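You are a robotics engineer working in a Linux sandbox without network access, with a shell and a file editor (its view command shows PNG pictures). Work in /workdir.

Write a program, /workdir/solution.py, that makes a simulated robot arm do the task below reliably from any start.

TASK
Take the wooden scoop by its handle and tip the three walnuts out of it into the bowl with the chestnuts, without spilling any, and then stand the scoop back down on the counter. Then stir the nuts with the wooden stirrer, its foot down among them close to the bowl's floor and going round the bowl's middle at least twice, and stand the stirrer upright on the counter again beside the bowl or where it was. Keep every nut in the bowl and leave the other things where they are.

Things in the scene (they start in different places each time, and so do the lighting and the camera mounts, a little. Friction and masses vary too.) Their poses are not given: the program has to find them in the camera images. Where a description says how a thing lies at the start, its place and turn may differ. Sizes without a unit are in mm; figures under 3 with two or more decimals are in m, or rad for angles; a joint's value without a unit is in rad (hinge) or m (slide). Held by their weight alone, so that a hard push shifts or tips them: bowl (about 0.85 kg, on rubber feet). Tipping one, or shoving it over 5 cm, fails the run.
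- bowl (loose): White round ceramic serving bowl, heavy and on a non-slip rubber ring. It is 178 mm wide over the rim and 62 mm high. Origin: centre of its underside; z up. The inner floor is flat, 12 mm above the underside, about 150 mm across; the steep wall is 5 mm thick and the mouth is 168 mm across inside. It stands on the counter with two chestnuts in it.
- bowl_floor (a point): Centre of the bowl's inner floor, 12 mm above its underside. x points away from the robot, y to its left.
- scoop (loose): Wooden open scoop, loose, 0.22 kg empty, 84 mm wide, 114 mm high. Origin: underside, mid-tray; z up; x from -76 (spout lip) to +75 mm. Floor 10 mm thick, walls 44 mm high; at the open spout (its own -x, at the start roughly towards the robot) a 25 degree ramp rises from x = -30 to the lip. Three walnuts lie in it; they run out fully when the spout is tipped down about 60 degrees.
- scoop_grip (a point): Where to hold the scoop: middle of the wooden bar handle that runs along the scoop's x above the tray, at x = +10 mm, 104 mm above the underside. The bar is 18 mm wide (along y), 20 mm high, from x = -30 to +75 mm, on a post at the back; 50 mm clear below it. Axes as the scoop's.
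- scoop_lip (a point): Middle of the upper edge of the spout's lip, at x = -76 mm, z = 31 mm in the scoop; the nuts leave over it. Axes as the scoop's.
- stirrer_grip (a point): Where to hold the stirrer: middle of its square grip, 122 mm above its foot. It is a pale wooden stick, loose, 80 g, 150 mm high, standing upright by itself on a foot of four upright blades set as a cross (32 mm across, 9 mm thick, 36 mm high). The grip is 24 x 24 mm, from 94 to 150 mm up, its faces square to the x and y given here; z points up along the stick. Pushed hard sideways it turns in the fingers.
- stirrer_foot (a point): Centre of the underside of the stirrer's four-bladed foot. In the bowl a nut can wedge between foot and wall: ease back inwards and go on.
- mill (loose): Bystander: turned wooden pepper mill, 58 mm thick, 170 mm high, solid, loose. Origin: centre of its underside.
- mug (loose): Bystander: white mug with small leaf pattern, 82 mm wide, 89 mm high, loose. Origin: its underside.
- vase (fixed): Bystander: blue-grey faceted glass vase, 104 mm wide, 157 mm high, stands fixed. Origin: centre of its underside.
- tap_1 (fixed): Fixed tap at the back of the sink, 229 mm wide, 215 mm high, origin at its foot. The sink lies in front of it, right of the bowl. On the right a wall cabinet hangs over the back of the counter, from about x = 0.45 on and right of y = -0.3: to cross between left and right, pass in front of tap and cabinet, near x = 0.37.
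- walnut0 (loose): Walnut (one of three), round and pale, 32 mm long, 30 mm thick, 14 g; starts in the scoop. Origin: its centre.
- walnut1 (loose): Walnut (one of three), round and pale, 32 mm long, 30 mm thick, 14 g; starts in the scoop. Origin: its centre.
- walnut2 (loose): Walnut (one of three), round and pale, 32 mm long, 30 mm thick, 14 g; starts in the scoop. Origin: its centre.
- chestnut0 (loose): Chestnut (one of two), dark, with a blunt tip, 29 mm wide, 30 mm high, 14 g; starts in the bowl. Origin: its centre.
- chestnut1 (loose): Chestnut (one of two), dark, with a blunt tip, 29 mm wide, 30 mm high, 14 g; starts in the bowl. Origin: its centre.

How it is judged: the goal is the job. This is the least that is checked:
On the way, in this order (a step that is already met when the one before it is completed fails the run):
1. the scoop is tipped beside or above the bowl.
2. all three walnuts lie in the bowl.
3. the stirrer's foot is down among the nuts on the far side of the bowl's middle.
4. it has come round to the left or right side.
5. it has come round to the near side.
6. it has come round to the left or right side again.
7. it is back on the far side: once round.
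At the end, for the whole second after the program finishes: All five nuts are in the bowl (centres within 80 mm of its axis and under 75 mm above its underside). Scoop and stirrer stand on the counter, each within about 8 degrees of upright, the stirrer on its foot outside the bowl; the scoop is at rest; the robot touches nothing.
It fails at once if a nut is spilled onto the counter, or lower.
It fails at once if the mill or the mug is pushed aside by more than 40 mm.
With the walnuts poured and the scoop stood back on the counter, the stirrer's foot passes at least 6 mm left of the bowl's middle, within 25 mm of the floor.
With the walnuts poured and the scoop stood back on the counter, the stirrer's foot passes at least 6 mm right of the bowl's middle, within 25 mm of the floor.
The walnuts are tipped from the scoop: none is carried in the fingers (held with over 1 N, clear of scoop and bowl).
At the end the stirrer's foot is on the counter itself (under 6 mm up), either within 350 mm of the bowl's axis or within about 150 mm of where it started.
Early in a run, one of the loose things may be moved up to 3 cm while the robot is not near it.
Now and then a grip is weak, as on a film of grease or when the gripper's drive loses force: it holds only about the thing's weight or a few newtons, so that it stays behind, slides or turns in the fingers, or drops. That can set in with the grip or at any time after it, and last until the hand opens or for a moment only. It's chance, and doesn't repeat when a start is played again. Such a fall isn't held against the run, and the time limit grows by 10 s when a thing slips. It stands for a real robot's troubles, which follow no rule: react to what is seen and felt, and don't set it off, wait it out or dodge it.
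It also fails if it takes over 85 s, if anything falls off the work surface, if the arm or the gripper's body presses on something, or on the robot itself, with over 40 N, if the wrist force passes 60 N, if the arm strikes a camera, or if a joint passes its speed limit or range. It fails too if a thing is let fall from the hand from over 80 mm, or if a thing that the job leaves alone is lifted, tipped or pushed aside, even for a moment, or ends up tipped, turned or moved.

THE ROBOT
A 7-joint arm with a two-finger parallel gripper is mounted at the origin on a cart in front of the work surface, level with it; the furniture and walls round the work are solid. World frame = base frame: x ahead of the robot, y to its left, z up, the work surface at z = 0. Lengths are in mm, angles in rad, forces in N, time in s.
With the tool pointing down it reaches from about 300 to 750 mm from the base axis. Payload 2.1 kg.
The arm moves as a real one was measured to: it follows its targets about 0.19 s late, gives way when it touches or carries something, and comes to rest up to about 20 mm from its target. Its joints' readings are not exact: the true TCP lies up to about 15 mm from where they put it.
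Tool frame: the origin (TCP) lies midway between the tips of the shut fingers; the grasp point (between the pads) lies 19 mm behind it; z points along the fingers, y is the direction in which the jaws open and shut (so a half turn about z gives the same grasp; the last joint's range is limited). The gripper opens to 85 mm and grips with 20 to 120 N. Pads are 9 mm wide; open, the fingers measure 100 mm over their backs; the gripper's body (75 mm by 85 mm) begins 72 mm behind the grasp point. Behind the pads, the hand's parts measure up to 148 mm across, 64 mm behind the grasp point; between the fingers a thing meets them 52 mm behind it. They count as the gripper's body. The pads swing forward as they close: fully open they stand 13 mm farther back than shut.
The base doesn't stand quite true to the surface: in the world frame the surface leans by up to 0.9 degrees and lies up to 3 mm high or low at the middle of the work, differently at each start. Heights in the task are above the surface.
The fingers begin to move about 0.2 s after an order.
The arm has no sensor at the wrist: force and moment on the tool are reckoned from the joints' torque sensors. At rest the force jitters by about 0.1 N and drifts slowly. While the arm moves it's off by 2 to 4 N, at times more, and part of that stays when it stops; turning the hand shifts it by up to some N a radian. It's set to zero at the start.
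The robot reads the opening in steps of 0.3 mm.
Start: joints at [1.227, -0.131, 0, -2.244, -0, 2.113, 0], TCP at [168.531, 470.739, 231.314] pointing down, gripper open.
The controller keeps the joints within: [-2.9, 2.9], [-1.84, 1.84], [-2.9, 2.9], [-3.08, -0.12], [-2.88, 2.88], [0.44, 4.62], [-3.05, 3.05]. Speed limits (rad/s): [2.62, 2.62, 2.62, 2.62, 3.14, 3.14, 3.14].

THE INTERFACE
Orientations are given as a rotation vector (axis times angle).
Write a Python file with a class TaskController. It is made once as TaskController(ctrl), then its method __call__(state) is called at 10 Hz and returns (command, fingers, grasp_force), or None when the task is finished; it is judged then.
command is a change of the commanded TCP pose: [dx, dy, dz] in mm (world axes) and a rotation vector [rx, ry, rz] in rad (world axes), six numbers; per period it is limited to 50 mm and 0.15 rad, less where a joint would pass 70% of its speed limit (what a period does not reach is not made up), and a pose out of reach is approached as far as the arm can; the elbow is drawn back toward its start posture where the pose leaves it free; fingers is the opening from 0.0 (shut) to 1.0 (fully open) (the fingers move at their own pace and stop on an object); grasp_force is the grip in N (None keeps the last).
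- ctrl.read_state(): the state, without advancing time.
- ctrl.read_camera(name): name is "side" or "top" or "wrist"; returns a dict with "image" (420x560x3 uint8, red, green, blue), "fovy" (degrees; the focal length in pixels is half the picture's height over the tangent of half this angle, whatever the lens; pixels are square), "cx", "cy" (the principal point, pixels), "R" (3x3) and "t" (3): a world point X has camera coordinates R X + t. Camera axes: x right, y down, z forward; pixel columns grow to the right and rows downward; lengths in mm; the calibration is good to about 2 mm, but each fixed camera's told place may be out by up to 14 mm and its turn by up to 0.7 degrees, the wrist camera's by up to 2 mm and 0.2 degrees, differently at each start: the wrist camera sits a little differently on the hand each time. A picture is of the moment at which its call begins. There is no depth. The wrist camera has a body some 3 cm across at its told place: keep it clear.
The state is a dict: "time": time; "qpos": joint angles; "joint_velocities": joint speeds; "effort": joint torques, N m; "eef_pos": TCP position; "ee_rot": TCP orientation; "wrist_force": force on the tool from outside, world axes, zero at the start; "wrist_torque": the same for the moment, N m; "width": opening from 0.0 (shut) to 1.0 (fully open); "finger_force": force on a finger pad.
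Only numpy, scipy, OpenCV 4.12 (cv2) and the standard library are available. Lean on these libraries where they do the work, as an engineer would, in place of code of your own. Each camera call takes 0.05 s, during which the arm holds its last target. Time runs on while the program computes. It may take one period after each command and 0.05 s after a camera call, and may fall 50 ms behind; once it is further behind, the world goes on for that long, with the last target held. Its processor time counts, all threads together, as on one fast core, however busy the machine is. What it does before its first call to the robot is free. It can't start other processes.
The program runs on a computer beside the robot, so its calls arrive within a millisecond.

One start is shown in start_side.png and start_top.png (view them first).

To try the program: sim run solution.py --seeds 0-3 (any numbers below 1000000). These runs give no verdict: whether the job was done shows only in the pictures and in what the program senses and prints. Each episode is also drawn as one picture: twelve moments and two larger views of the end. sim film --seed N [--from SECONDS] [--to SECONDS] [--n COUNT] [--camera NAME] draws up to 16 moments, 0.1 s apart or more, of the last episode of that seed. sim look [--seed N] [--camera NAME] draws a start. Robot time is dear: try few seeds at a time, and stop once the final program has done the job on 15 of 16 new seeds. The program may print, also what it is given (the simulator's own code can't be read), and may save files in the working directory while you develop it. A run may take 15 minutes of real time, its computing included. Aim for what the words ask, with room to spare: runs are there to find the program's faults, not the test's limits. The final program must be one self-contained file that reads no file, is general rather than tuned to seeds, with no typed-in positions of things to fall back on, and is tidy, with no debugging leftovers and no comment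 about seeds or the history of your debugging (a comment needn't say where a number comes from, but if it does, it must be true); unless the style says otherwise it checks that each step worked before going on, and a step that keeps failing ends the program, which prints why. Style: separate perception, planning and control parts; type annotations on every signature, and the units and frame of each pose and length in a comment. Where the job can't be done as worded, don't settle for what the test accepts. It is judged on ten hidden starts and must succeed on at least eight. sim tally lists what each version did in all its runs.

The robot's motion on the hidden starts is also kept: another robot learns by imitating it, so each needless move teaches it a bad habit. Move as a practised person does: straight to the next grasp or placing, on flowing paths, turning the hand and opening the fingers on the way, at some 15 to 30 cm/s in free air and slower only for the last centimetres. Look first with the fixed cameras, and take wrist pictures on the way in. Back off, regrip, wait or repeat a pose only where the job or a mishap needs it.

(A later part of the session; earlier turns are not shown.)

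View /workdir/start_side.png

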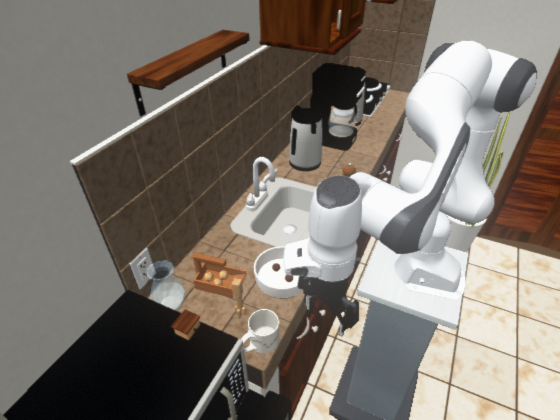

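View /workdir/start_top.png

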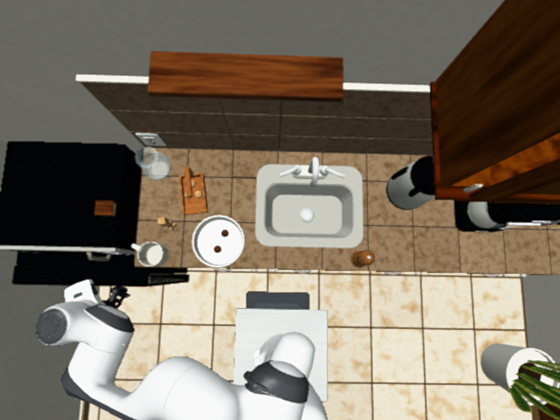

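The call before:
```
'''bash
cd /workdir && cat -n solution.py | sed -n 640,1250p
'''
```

```text
   640	    halfway = (lifted[:3, 3] + over_bowl[:3, 3]) / 2
   641	    nearest = min((pose[:3, 3] for pose in neighbours), key=lambda p: norm(p - halfway))
   642	    room = SCOOP_HALF_WIDTH + MILL_RADIUS + 35.0
   643	    return [lifted, passing(lifted, over_bowl, SCOOP_LIP, nearest, room), over_bowl]
   644	
   645	
   646	def stirrer_way(home: Pose, bowl: Pose, spot: Array, scoop: Pose) -> list[Pose]:
   647	    """Stirrer poses from above `home` to above `spot` (mm, x and y from the bowl's middle)."""
   648	    lifted = shifted(home, (MUG_HEIGHT + 14.0) * UP)
   649	    over_bowl = at_height(stir_pose(home, bowl, spot), bowl[2, 3] + MUG_HEIGHT + 8.0)
   650	    crossing = lane(lifted, over_bowl)
   651	    if crossing:
   652	        return [shifted(home, 70.0 * UP), *crossing, over_bowl]  # stay low near the cabinet
   653	    handle_tip = transform(scoop, np.array([-30.0, 0.0, SCOOP_HEIGHT]))
   654	    return [lifted, passing(lifted, over_bowl, np.zeros(3), handle_tip, 65.0), over_bowl]
   655	
   656	
   657	def stir_pose(home: Pose, bowl: Pose, spot: Array) -> Pose:
   658	    """Stirrer pose, turned as at `home`, with the foot low at `spot` (mm from the middle)."""
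   659	    return shifted(home, bowl[:3, 3] + np.r_[spot, BOWL_FLOOR + STIR_CLEARANCE] - home[:3, 3])
   660	
   661	
   662	# =============================================================================================
   663	# Control
   664	# =============================================================================================
   665	
   666	Steps = Generator[None, None, None]  # a behaviour that yields once per control period
   667	Route = Callable[[], Sequence[Leg]] | Sequence[Leg]  # a callable is asked afresh each period
   668	Watch = Callable[[], Any]  # called once per period during a move
   669	
   670	PERIOD = 0.1  # s
   671	
   672	
   673	class Failure(Exception):
   674	    """The job cannot go on."""
   675	
   676	
   677	class Slip(Exception):
   678	    """The held thing is no longer firmly in the fingers."""
   679	
   680	
   681	class Arm:
   682	    """Smooth TCP motion.
   683	
   684	    A lead pose runs along straight legs. Its moving average, which rounds corners and bounds
   685	    the acceleration, is sent to the robot together with a learnt offset for friction and sag.
   686	    """
   687	
   688	    WINDOW = 3  # periods averaged
   689	    LAG = 0.19  # s by which the arm follows
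   690	    MAX_OFFSET = np.repeat([20.0, 0.06], 3)  # mm, rad
   691	    USUAL_ERROR = np.repeat([22.0, 0.08], 3)  # mm, rad: the most that friction and lag explain
   692	    JOINT_SPEED_LIMITS = np.array([2.62, 2.62, 2.62, 2.62, 3.14, 3.14, 3.14])  # rad/s
   693	
   694	    def __init__(self, state: dict[str, Any]) -> None:
   695	        self.sense(state)
   696	        self.lead = self.tool  # world
   697	        self.sent = self.tool  # world: the robot's commanded pose
   698	        self.offset = np.zeros(6)  # twist, mm and rad
   699	        self.recent = deque([self.lead] * self.WINDOW, self.WINDOW)
   700	        self.history = deque([(self.time, self.lead)] * 6, 6)  # (time due, smoothed world pose)
   701	        self.pace = 1.0  # share of the legs' speeds in use
   702	        self.yielding = False  # True while contact must not be fought
   703	        self.opening = FULL_OPENING  # mm ordered
   704	        self.grip_force = 40.0  # N ordered
   705	
   706	    def sense(self, state: dict[str, Any]) -> None:
   707	        """Take in the robot's state."""
   708	        self.time = float(state["time"])
   709	        self.tool = displaced(np.eye(4), np.r_[state["eef_pos"], state["ee_rot"]])  # world
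   710	        self.force = np.array(state["wrist_force"], float)  # N, world axes
   711	        self.gap = FULL_OPENING * float(state["width"])  # mm
   712	        self.pad_force = float(state["finger_force"])  # N
   713	        self.joint_haste = float(np.max(np.abs(state["joint_velocities"]) / self.JOINT_SPEED_LIMITS))
   714	
   715	    def advance(self, legs: Sequence[Leg]) -> int:
   716	        """Run the lead along TCP `legs` for one period; returns how many it has completed.
   717	
   718	        The lead slows down while a joint nears the speed at which the robot cuts commands.
   719	        """
   720	        self.pace = float(np.clip(self.pace + 1.2 * (0.42 - self.joint_haste), 0.35, 1.0))
   721	        time_left = PERIOD * self.pace
   722	        for done, leg in enumerate(legs):
   723	            twist = twist_between(self.lead, leg.goal)
   724	            needed = max(norm(twist[:3]) / leg.speed, norm(twist[3:]) / leg.turn_rate)
   725	            if needed > time_left:
   726	                self.lead = displaced(self.lead, twist * time_left / needed)
   727	                return done
   728	            self.lead = leg.goal
   729	            time_left -= needed
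   730	        return len(legs)
   731	
   732	    def halt(self, pose: Pose) -> None:
   733	        """Drop the motion still under way and stay at `pose` (world)."""
   734	        self.lead = pose
   735	        self.recent.extend([pose] * self.WINDOW)
   736	
   737	    def brake(self) -> None:
   738	        """Stop where the arm is about to be."""
   739	        self.halt(self.history[-2][1])
   740	
   741	    def learn_offset(self) -> None:
   742	        """Integrate the difference between the TCP and where it is due, less so at speed.
   743	
   744	        An error too large for friction, with nothing pushing back, means that the robot has
   745	        cut a command short; the record of its commanded pose is then set back to match.
   746	        """
   747	        due = self.time - self.LAG
   748	        pairs = list(itertools.pairwise(self.history))
   749	        (t0, p0), (t1, p1) = next((pair for pair in pairs if pair[1][0] >= due), pairs[-1])
   750	        stride, span = twist_between(p0, p1), max(t1 - t0, 1e-3)
   751	        error = twist_between(self.tool, displaced(p0, stride * np.clip((due - t0) / span, 0, 1)))
   752	        speed = (norm(stride[:3]) + 200.0 * norm(stride[3:])) / span
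   753	        learnt = self.offset + 0.2 * error / (1.0 + (speed / 120.0) ** 2)
   754	        self.offset = np.clip(learnt, -self.MAX_OFFSET, self.MAX_OFFSET)
   755	        if norm(self.force) < 12.0:
   756	            unexplained = error - np.clip(error, -self.USUAL_ERROR, self.USUAL_ERROR)
   757	            self.sent = displaced(self.sent, self.offset - learnt - 0.2 * unexplained)
   758	
   759	    def order(self) -> tuple[Array, float, float]:
   760	        """This period's command for the robot."""
   761	        if not self.yielding:
   762	            self.learn_offset()
   763	        self.recent.append(self.lead)
   764	        wanted = displaced(self.lead, np.mean([twist_between(self.lead, pose)
   765	                                               for pose in self.recent], axis=0))
   766	        self.history.append((self.time + PERIOD, wanted))
   767	        command = twist_between(self.sent, displaced(wanted, self.offset))
   768	        command /= max(1.0, norm(command[:3]) / 45.0, norm(command[3:]) / 0.14)
   769	        self.sent = displaced(self.sent, command)
   770	        return command, self.opening / FULL_OPENING, self.grip_force
   771	
   772	
   773	@dataclass
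   774	class Load:
   775	    """A thing in the fingers."""
   776	
   777	    grip: Grip
   778	    origin: Pose  # world: where it was taken from
   779	    taken: Pose  # tool frame: how it lay in the fingers then
   780	    in_hand: Pose  # tool frame: how it lies now
   781	    last_seen: Pose  # world
   782	    slipped: bool = False
   783	    weak_periods: int = 0  # in a row, with little force on the pads
   784	    misses: int = 0  # pictures in a row in which it was not recognised
   785	
   786	    def moved(self, before: Pose, after: Pose, slide: float, turn: float) -> bool:
   787	        """Whether two tool-frame poses differ by over `slide` mm at the grip or `turn` rad."""
   788	        anchor = make_pose(self.grip.shape.anchor)
   789	        twist = twist_between(before @ anchor, after @ anchor)
   790	        return norm(twist[:3]) > slide or norm(twist[3:]) > turn
   791	
   792	    def stayed_behind(self) -> bool:
   793	        """Whether the pads have slid along it while it still stands where it was taken."""
   794	        return (self.moved(self.taken, self.in_hand, 5.0, np.inf)
   795	                and norm((self.last_seen - self.origin)[:3, 3]) < 12.0)
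   796	
   797	
   798	class Hand:
   799	    """Skills of the hand: moving, looking, taking, carrying and putting down."""
   800	
   801	    LOOK_INTERVAL = 0.2  # s
   802	
   803	    def __init__(self, robot: Any, arm: Arm) -> None:
   804	        self.robot = robot
   805	        self.arm = arm
   806	        self.load: Load | None = None
   807	        self.view: View | None = None  # the latest wrist picture
   808	        self.view_tool = arm.tool  # world: the TCP when it was taken
   809	        self.view_time = -np.inf  # s
   810	
   811	    def look(self, now: bool = False) -> bool:
   812	        """Take a wrist picture if one is due, or wanted `now`; True if one was taken."""
   813	        if not now and self.arm.time - self.view_time < self.LOOK_INTERVAL:
   814	            return False
   815	        self.arm.sense(self.robot.read_state())
   816	        self.view_tool, self.view_time = self.arm.tool, self.arm.time
   817	        self.view = View(self.robot.read_camera("wrist"))
   818	        self.arm.sense(self.robot.read_state())
   819	        return True
   820	
   821	    def view_past_load(self) -> View:
   822	        """The latest picture with the held thing marked as hiding what lies behind it."""
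   823	        pose = self.view_tool @ self.load.in_hand
   824	        return self.view.without(paint(self.view, self.load.grip.shape, pose, whole=True))
   825	
   826	    def held_pose(self) -> Pose:
   827	        """Pose (world) of the held thing."""
   828	        return self.arm.tool @ self.load.in_hand
   829	
   830	    def led_pose(self) -> Pose:
   831	        """Pose (world) that the held thing will have when the arm has come up to the lead."""
   832	        return self.arm.lead @ self.load.in_hand
   833	
   834	    def has_lost_load(self) -> bool:
   835	        """Whether the fingers have shut on nothing."""
   836	        return self.arm.gap < 0.4 * self.load.grip.thickness
   837	
   838	    def watch_load(self) -> bool:
   839	        """Check the grip by feel and, when a picture is due, by sight; True if one was taken."""
   840	        load = self.load
   841	        if self.has_lost_load():
   842	            raise Slip("it has left the fingers")
   843	        weak = self.arm.pad_force < 0.3 * load.grip.force
   844	        load.weak_periods = load.weak_periods + 1 if weak else 0
   845	        looked = self.look()
   846	        if looked:
   847	            seen = locate_held(self.view, load.grip.shape, self.view_tool, load.in_hand)
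   848	            if seen is not None and load.moved(load.taken, seen, 50.0, load.grip.shape.swing):
   849	                seen = None
   850	            load.misses = load.misses + 1 if seen is None else 0
   851	            if seen is not None:
   852	                load.last_seen = self.view_tool @ seen
   853	                if load.slipped or load.moved(load.in_hand, seen, 5.0, 0.06):
   854	                    load.in_hand = seen
   855	        if not load.slipped:
   856	            if load.weak_periods > 1:
   857	                raise Slip("the grip has lost its force")
   858	            if load.misses > 1 or load.moved(load.taken, load.in_hand, 7.0, 0.1):
   859	                raise Slip("it has moved in the fingers")
   860	        return looked
   861	
   862	    def travel(self, route: Route, watch: Watch | None = None) -> Steps:
   863	        """Run the lead to the end of a TCP route; the arm flows on into whatever comes next."""
   864	        done = 0
   865	        while True:
   866	            if watch:
   867	                watch()
   868	            legs = route() if callable(route) else route
   869	            done += self.arm.advance(legs[done:])
   870	            yield
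   871	            if done >= len(legs):
   872	                return
   873	
   874	    def tool_legs(self, legs: Sequence[Leg]) -> list[Leg]:
   875	        """The TCP's legs that take the held thing along `legs`."""
   876	        to_tool = np.linalg.inv(self.load.in_hand)
   877	        return [Leg(leg.goal @ to_tool, leg.speed, leg.turn_rate) for leg in legs]
   878	
   879	    def carry(self, route: Route, watch: Watch | None = None) -> Steps:
   880	        """Move the held thing along a route given as poses of the thing, watching the grip."""
   881	        yield from self.travel(lambda: self.tool_legs(route() if callable(route) else route),
   882	                               watch or self.watch_load)
   883	
   884	    def wait(self, duration: float, watch: Watch) -> Steps:
   885	        """Let the arm come up to the lead for `duration` s."""
   886	        deadline = self.arm.time + duration - 0.01
   887	        while self.arm.time < deadline:
   888	            watch()
   889	            yield
   890	
   891	    def wait_until(self, done: Callable[[], bool], timeout: float, complaint: str,
   892	                   watch: Watch | None = None) -> Steps:
   893	        """Wait until `done`; fail with `complaint` after `timeout` s."""
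   894	        deadline = self.arm.time + timeout
   895	        while not done():
   896	            if self.arm.time > deadline:
   897	                raise Failure(complaint)
   898	            if watch:
   899	                watch()
   900	            yield
   901	
   902	    def settle(self, tolerance: float) -> Steps:
   903	        """Wait until the TCP is within `tolerance` mm of the lead."""
   904	        yield from self.wait_until(lambda: norm((self.arm.lead - self.arm.tool)[:3, 3]) < tolerance,
   905	                                   3.0, "the arm does not reach its target")
   906	
   907	    def take(self, grip: Grip, tracker: Tracker, others: Callable[[View], Any]) -> Steps:
   908	        """Reach for a thing, finding it on the way in, grip it and ease it off its place.
   909	
   910	        The pictures taken on the way are also handed to `others`.
   911	        """
   912	        arm = self.arm
   913	        start, known = arm.lead, tracker.sightings
   914	        arm.opening, arm.grip_force = grip.opening, grip.force
   915	
   916	        def watch() -> None:
   917	            if self.look():
   918	                tracker.update(self.view)
   919	                others(self.view)
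   920	
   921	        def seen() -> bool:
   922	            return tracker.sightings > known
   923	
   924	        yield from self.travel(lambda: reach_route(start, grip, tracker.pose, seen())[:-2], watch)
   925	        yield from self.wait_until(seen, 2.0, f"the wrist camera does not find the {grip.name}",
< truncated lines 287-327 >
...= 0.5 * (arm.force[2] - carrying)
   967	            arm.advance(self.tool_legs([Leg(shifted(place, -14.0 * UP), TOUCH_SPEED)]))
   968	            yield
   969	        else:
   970	            raise Failure(f"the {self.load.grip.name} does not come to stand")
   971	        arm.halt(at_height(arm.lead, arm.tool[2, 3] - 1.0))
   972	        tracker.pose = at_height(upright(tracker.shape, self.held_pose()), place[2, 3])
   973	        yield from self.let_go(self.load.grip)
   974	
   975	    def let_go(self, grip: Grip) -> Steps:
   976	        """Open the fingers and wait until they are off the thing."""
   977	        self.load, self.arm.opening = None, grip.opening
   978	        yield from self.wait_until(lambda: self.arm.gap > grip.thickness + 4.0, 1.5,
   979	                                   "the fingers do not open")
   980	        self.arm.yielding = False
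   981	
   982	    def leave(self, grip: Grip, tracker: Tracker) -> Steps:
   983	        """Lift the open hand off a thing just put down, and see that it stands."""
   984	        known = tracker.sightings
   985	
   986	        def watch() -> None:
   987	            if tracker.sightings == known and self.look():
   988	                tracker.update(self.view)
   989	
   990	        clear = shifted(grip.tool_pose(tracker.pose), 75.0 * UP)
   991	        yield from self.travel([Leg(shifted(self.arm.lead, 40.0 * UP), CARRY_SPEED),
   992	                                Leg(clear, CARRY_SPEED, FREE_TURN_RATE)], watch)
   993	        yield from self.wait_until(lambda: tracker.sightings > known, 2.0,
   994	                                   f"the {grip.name} is not seen standing", watch)
   995	
   996	
   997	class Job:
   998	    """The steps of the task, each of which checks its outcome."""
   999	
  1000	    ATTEMPTS = 4
  1001	
  1002	    def __init__(self, robot: Any, arm: Arm, found: Survey) -> None:
  1003	        self.arm = arm
  1004	        self.hand = Hand(robot, arm)
  1005	        self.survey = found
  1006	        self.scoop = Tracker(SCOOP, found.scoop)
  1007	        self.bowl = Tracker(BOWL, found.bowl)
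  1008	        self.stirrer_hold, heading = plan_stirrer_hold(found.stirrer)
  1009	        self.stirrer = Tracker(STIRRER, make_pose(found.stirrer[:3, 3], heading))
  1010	        self.nuts = NutMap()
  1011	        self.homes: dict[str, Pose] = {}  # world: where each thing stood when first taken
  1012	        self.poured = False
  1013	        self.turns_stirred = 0.0
  1014	
  1015	    def run(self) -> Steps:
  1016	        """Do the whole job."""
  1017	        yield from self.use(SCOOP_HOLD, self.scoop, self.pour, self.rescue_scoop)
  1018	        yield from self.hand.leave(SCOOP_HOLD, self.scoop)
  1019	        yield from self.use(self.stirrer_hold, self.stirrer, self.stir, self.rescue_stirrer)
  1020	        yield from self.hand.leave(self.stirrer_hold, self.stirrer)
  1021	        yield from self.hand.settle(10.0)
  1022	
  1023	    def use(self, grip: Grip, tracker: Tracker, work: Callable[[Pose], Steps],
  1024	            rescue: Callable[[Pose], Generator[None, None, bool]]) -> Steps:
  1025	        """Take a thing and work with it; after a slip, put it down and take it again."""
  1026	        hand = self.hand
  1027	        for _ in range(self.ATTEMPTS):
  1028	            try:
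  1029	                yield from hand.take(grip, tracker, self.note_others)
  1030	                yield from work(self.homes.setdefault(grip.name, hand.load.origin))
  1031	                return
  1032	            except Slip as slip:
  1033	                print(f"{self.arm.time:.1f} s: {grip.name}: {slip}")
  1034	            self.arm.yielding = False
  1035	            self.arm.brake()
  1036	            load = hand.load
  1037	            if load:
  1038	                home = self.homes.setdefault(grip.name, load.origin)
  1039	                load.slipped = True
  1040	                try:
  1041	                    if not load.stayed_behind():
  1042	                        yield from hand.wait(0.35, hand.watch_load)
  1043	                    if not load.stayed_behind():
  1044	                        if (yield from rescue(home)):
  1045	                            return
  1046	                        continue
  1047	                except Slip as slip:
  1048	                    print(f"{self.arm.time:.1f} s: {grip.name}: {slip}")
  1049	                tracker.lose(at_height(load.last_seen, home[2, 3]))
  1050	            yield from hand.let_go(grip)
  1051	        raise Failure(f"the {grip.name} keeps slipping")
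  1052	
  1053	    def note_others(self, view: View) -> None:
  1054	        """Use a picture taken on the way to the scoop to find bowl and stirrer as well."""
  1055	        if not self.poured:
  1056	            self.bowl.update(view)
  1057	            if not self.stirrer.sightings:
  1058	                self.stirrer.update(view)
  1059	
  1060	    # ---- pouring ----
  1061	
  1062	    def pour(self, home: Pose) -> Steps:
  1063	        """Carry the scoop to the bowl, tip it until it is empty and stand it back at `home`."""
  1064	        hand = self.hand
  1065	        if not self.poured:
  1066	            origin = hand.load.origin
  1067	            yield from hand.carry(lambda: self.scoop_legs(origin), self.watch_pour)
  1068	            if not self.bowl.sightings:
  1069	                raise Failure("the wrist camera has not found the bowl")
  1070	            tilts = np.linspace(0.0, POUR_TILT, 9)[1:]
  1071	            yield from hand.carry(tipping_route(self.bowl.pose, tilts, TIP_RATE), self.watch_pour)
  1072	            yield from hand.wait(0.3, self.watch_pour)
  1073	            if not self.poured:
  1074	                steeper = tipping_route(self.bowl.pose, [POUR_TILT + 0.2], TIP_RATE)
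  1075	                yield from hand.carry(steeper, self.watch_pour)
  1076	                yield from hand.wait_until(lambda: self.poured, 3.0,
  1077	                                           "a walnut stays in the scoop", self.watch_pour)
  1078	        yield from self.return_scoop(home)
  1079	
  1080	    def watch_pour(self) -> None:
  1081	        """Watch the grip, the bowl while the scoop is level, and the tray once it is tipped."""
  1082	        hand = self.hand
  1083	        if hand.watch_load():
  1084	            scoop = hand.view_tool @ hand.load.in_hand
  1085	            if tip_of(scoop) < 0.2:
  1086	                self.bowl.update(hand.view_past_load())
  1087	            elif tip_of(scoop) > 0.8 and not hand.load.misses:
  1088	                self.poured = walnut_share(hand.view, scoop) < 0.008
  1089	
  1090	    def scoop_legs(self, place: Pose) -> list[Leg]:
  1091	        """Scoop legs from its `place` (world) to above the bowl."""
  1092	        mill = shifted(self.survey.mill, self.bowl.pose[:3, 3] - self.survey.bowl[:3, 3])
  1093	        way = scoop_way(place, self.bowl.pose, [mill, self.stirrer.pose])
  1094	        return [Leg(pose, CARRY_SPEED) for pose in way]
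  1095	
  1096	    def return_scoop(self, home: Pose) -> Steps:
  1097	        """Bring the scoop level and stand it at `home` (world), from wherever it is held."""
  1098	        hand = self.hand
  1099	        lifted, via, _ = self.scoop_legs(home)
  1100	        start = hand.led_pose()
  1101	        tilts = np.arange(tip_of(start), 0.1, -0.14)[1:]
  1102	        if norm(transform(start, SCOOP_LIP)[:2] - self.bowl.pose[:2, 3]) > BOWL_RIM_RADIUS:
  1103	            tilts = tilts[:0]
  1104	        distance = norm((start - home)[:2, 3])
  1105	        onward = [via, lifted] if distance > norm((via.goal - home)[:2, 3]) else [lifted]
  1106	
  1107	        def route() -> list[Leg]:
  1108	            """Level it over the bowl, never tipping it back up if it has swung, then go home."""
  1109	            lesser = np.clip(tilts, 0.0, max(tip_of(hand.led_pose()), 0.0))
  1110	            return tipping_route(self.bowl.pose, lesser, TURN_RATE) + onward
  1111	
  1112	        if distance > 15.0:
  1113	            yield from hand.carry(route)
  1114	        yield from hand.put_down(home, self.scoop)
  1115	
  1116	    def rescue_scoop(self, home: Pose) -> Generator[None, None, bool]:
  1117	        """Stand a slipping scoop back at `home` (world); True if its work is done."""
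  1118	        yield from self.return_scoop(home)
  1119	        return self.poured
  1120	
  1121	    # ---- stirring ----
  1122	
  1123	    def stir(self, home: Pose) -> Steps:
  1124	        """Carry the stirrer into the bowl, circle among the nuts and stand it back at `home`."""
  1125	        hand = self.hand
  1126	        origin = hand.load.origin
  1127	        if self.turns_stirred < STIR_TURNS:
  1128	            if not self.is_over_bowl(origin):
  1129	                yield from self.enter_bowl(origin)
  1130	            yield from self.circle(origin)
  1131	        spot = (hand.led_pose() - self.bowl.pose)[:2, 3]
  1132	        yield from hand.carry(self.stirrer_legs(home, spot)[::-1])
  1133	        yield from hand.put_down(home, self.stirrer)
  1134	
  1135	    def is_over_bowl(self, stirrer: Pose) -> bool:
  1136	        """Whether the foot of the stirrer (world pose) is within the bowl's mouth."""
  1137	        return norm((stirrer - self.bowl.pose)[:2, 3]) < BOWL_MOUTH_RADIUS
  1138	
  1139	    def stirrer_legs(self, place: Pose, spot: Array) -> list[Leg]:
  1140	        """Stirrer legs from its `place` (world) to above `spot` (mm from the bowl's middle)."""
  1141	        way = stirrer_way(place, self.bowl.pose, spot, self.scoop.pose)
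  1142	        return [Leg(pose, FREE_SPEED) for pose in way]
  1143	
  1144	    def enter_bowl(self, origin: Pose) -> Steps:
  1145	        """Carry the stirrer from `origin` (world) into the bowl, where no nut lies."""
  1146	        hand = self.hand
  1147	        spot = np.zeros(2)  # mm from the bowl's middle
  1148	
  1149	        def watch() -> None:
  1150	            if hand.watch_load() and hand.held_pose()[2, 3] > self.bowl.pose[2, 3] + BOWL_HEIGHT:
  1151	                view = hand.view_past_load()
  1152	                if self.bowl.update(view):
  1153	                    self.nuts.update(view, self.bowl.pose)
  1154	                    spot[:] = self.nuts.free_spot(ENTRY_RADIUS, spot)
  1155	
  1156	        def route() -> list[Leg]:
  1157	            low = stir_pose(origin, self.bowl.pose, spot)
  1158	            return self.stirrer_legs(origin, spot) + [
  1159	                Leg(shifted(low, 30.0 * UP), NEAR_SPEED), Leg(low, 90.0)]
  1160	
  1161	        yield from hand.carry(route, watch)
  1162	
  1163	    def circle(self, attitude: Pose) -> Steps:
  1164	        """Lead the foot round the bowl's middle, easing inwards when a nut wedges.
  1165	
  1166	        The stirrer is kept turned as in `attitude` (world pose).
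  1167	        """
  1168	        arm, hand, bowl = self.arm, self.hand, self.bowl.pose
  1169	        start = complex(*(hand.led_pose() - bowl)[:2, 3])
  1170	        radius, angle = abs(start), float(np.angle(start))
  1171	        free_force = arm.force[:2].copy()  # N
  1172	        previous = 0j
  1173	        deadline = arm.time + 16.0
  1174	        while self.turns_stirred < STIR_TURNS:
  1175	            if arm.time > deadline:
  1176	                raise Failure("the stirrer does not get round the bowl")
  1177	            hand.watch_load()
  1178	            x, y, z = (hand.held_pose() - bowl)[:3, 3]
  1179	            foot = complex(x, y)
  1180	            low = z < BOWL_FLOOR + STIR_CLEARANCE + 9.0
  1181	            if low and min(abs(foot), abs(previous)) > 12.0:
  1182	                self.turns_stirred += float(np.angle(foot / previous)) / (2 * np.pi)
  1183	            previous = foot
  1184	            push = arm.force[:2] - free_force
  1185	            if norm(push) > 5.0:
  1186	                radius = max(radius - 4.0, 16.0)
  1187	            else:
  1188	                free_force += 0.05 * push
  1189	                radius = min(radius + 5.0, STIR_RADIUS)
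  1190	            angle += STIR_RATE * PERIOD
  1191	            spot = radius * np.array([np.cos(angle), np.sin(angle)])
  1192	            arm.advance(hand.tool_legs([Leg(stir_pose(attitude, bowl, spot), CARRY_SPEED)]))
  1193	            arm.yielding = True
  1194	            yield
  1195	        arm.yielding = False
  1196	
  1197	    def rescue_stirrer(self, home: Pose) -> Generator[None, None, bool]:
  1198	        """Stand a slipping stirrer at `home` (world) or in the bowl, whichever is nearer.
  1199	
  1200	        Returns True if its work is done.
  1201	        """
  1202	        hand, bowl = self.hand, self.bowl.pose
  1203	        stirrer = hand.held_pose()
  1204	        spot = (stirrer - bowl)[:2, 3]
  1205	        from_home = norm((stirrer - home)[:2, 3])
  1206	        if from_home < norm(spot):
  1207	            if from_home > 20.0:
  1208	                yield from hand.carry(self.stirrer_legs(home, spot)[:1])
  1209	            yield from hand.put_down(home, self.stirrer)
  1210	            return self.turns_stirred >= STIR_TURNS
  1211	        if stirrer[2, 3] > bowl[2, 3] + BOWL_FLOOR + NUT_SIZE:
  1212	            spot = self.nuts.free_spot(ENTRY_RADIUS, spot)
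  1213	        if not self.is_over_bowl(stirrer):
  1214	            yield from hand.carry(self.stirrer_legs(home, spot)[-1:])
  1215	        spot *= min(1.0, 26.0 / max(norm(spot), 1.0))
  1216	        place = shifted(stir_pose(home, bowl, spot), -STIR_CLEARANCE * UP)
  1217	        yield from hand.put_down(place, self.stirrer)
  1218	        return False
  1219	
  1220	
  1221	class TaskController:
  1222	    """Runs the job, one control period per call."""
  1223	
  1224	    def __init__(self, ctrl: Any) -> None:
  1225	        cv2.setNumThreads(1)
  1226	        self.robot = ctrl
  1227	        self.arm = Arm(ctrl.read_state())
  1228	        self.steps = self.run()
  1229	
  1230	    def run(self) -> Steps:
  1231	        """Look with the overhead camera, then do the job."""
  1232	        for _ in range(Job.ATTEMPTS):
  1233	            found = survey(View(self.robot.read_camera("top")))
  1234	            self.arm.sense(self.robot.read_state())
  1235	            if found:
  1236	                self.job = Job(self.robot, self.arm, found)
  1237	                yield from self.job.run()
  1238	                return
  1239	            yield
  1240	        raise Failure("the overhead camera does not show scoop, bowl and stirrer")
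  1241	
  1242	    def __call__(self, state: dict[str, Any]) -> tuple[Array, float, float] | None:
  1243	        self.arm.sense(state)
  1244	        try:
  1245	            next(self.steps)
  1246	        except StopIteration:
  1247	            return None
  1248	        except Failure as failure:
  1249	            print(f"{self.arm.time:.1f} s: stopped: {failure}")
  1250	            return None
```

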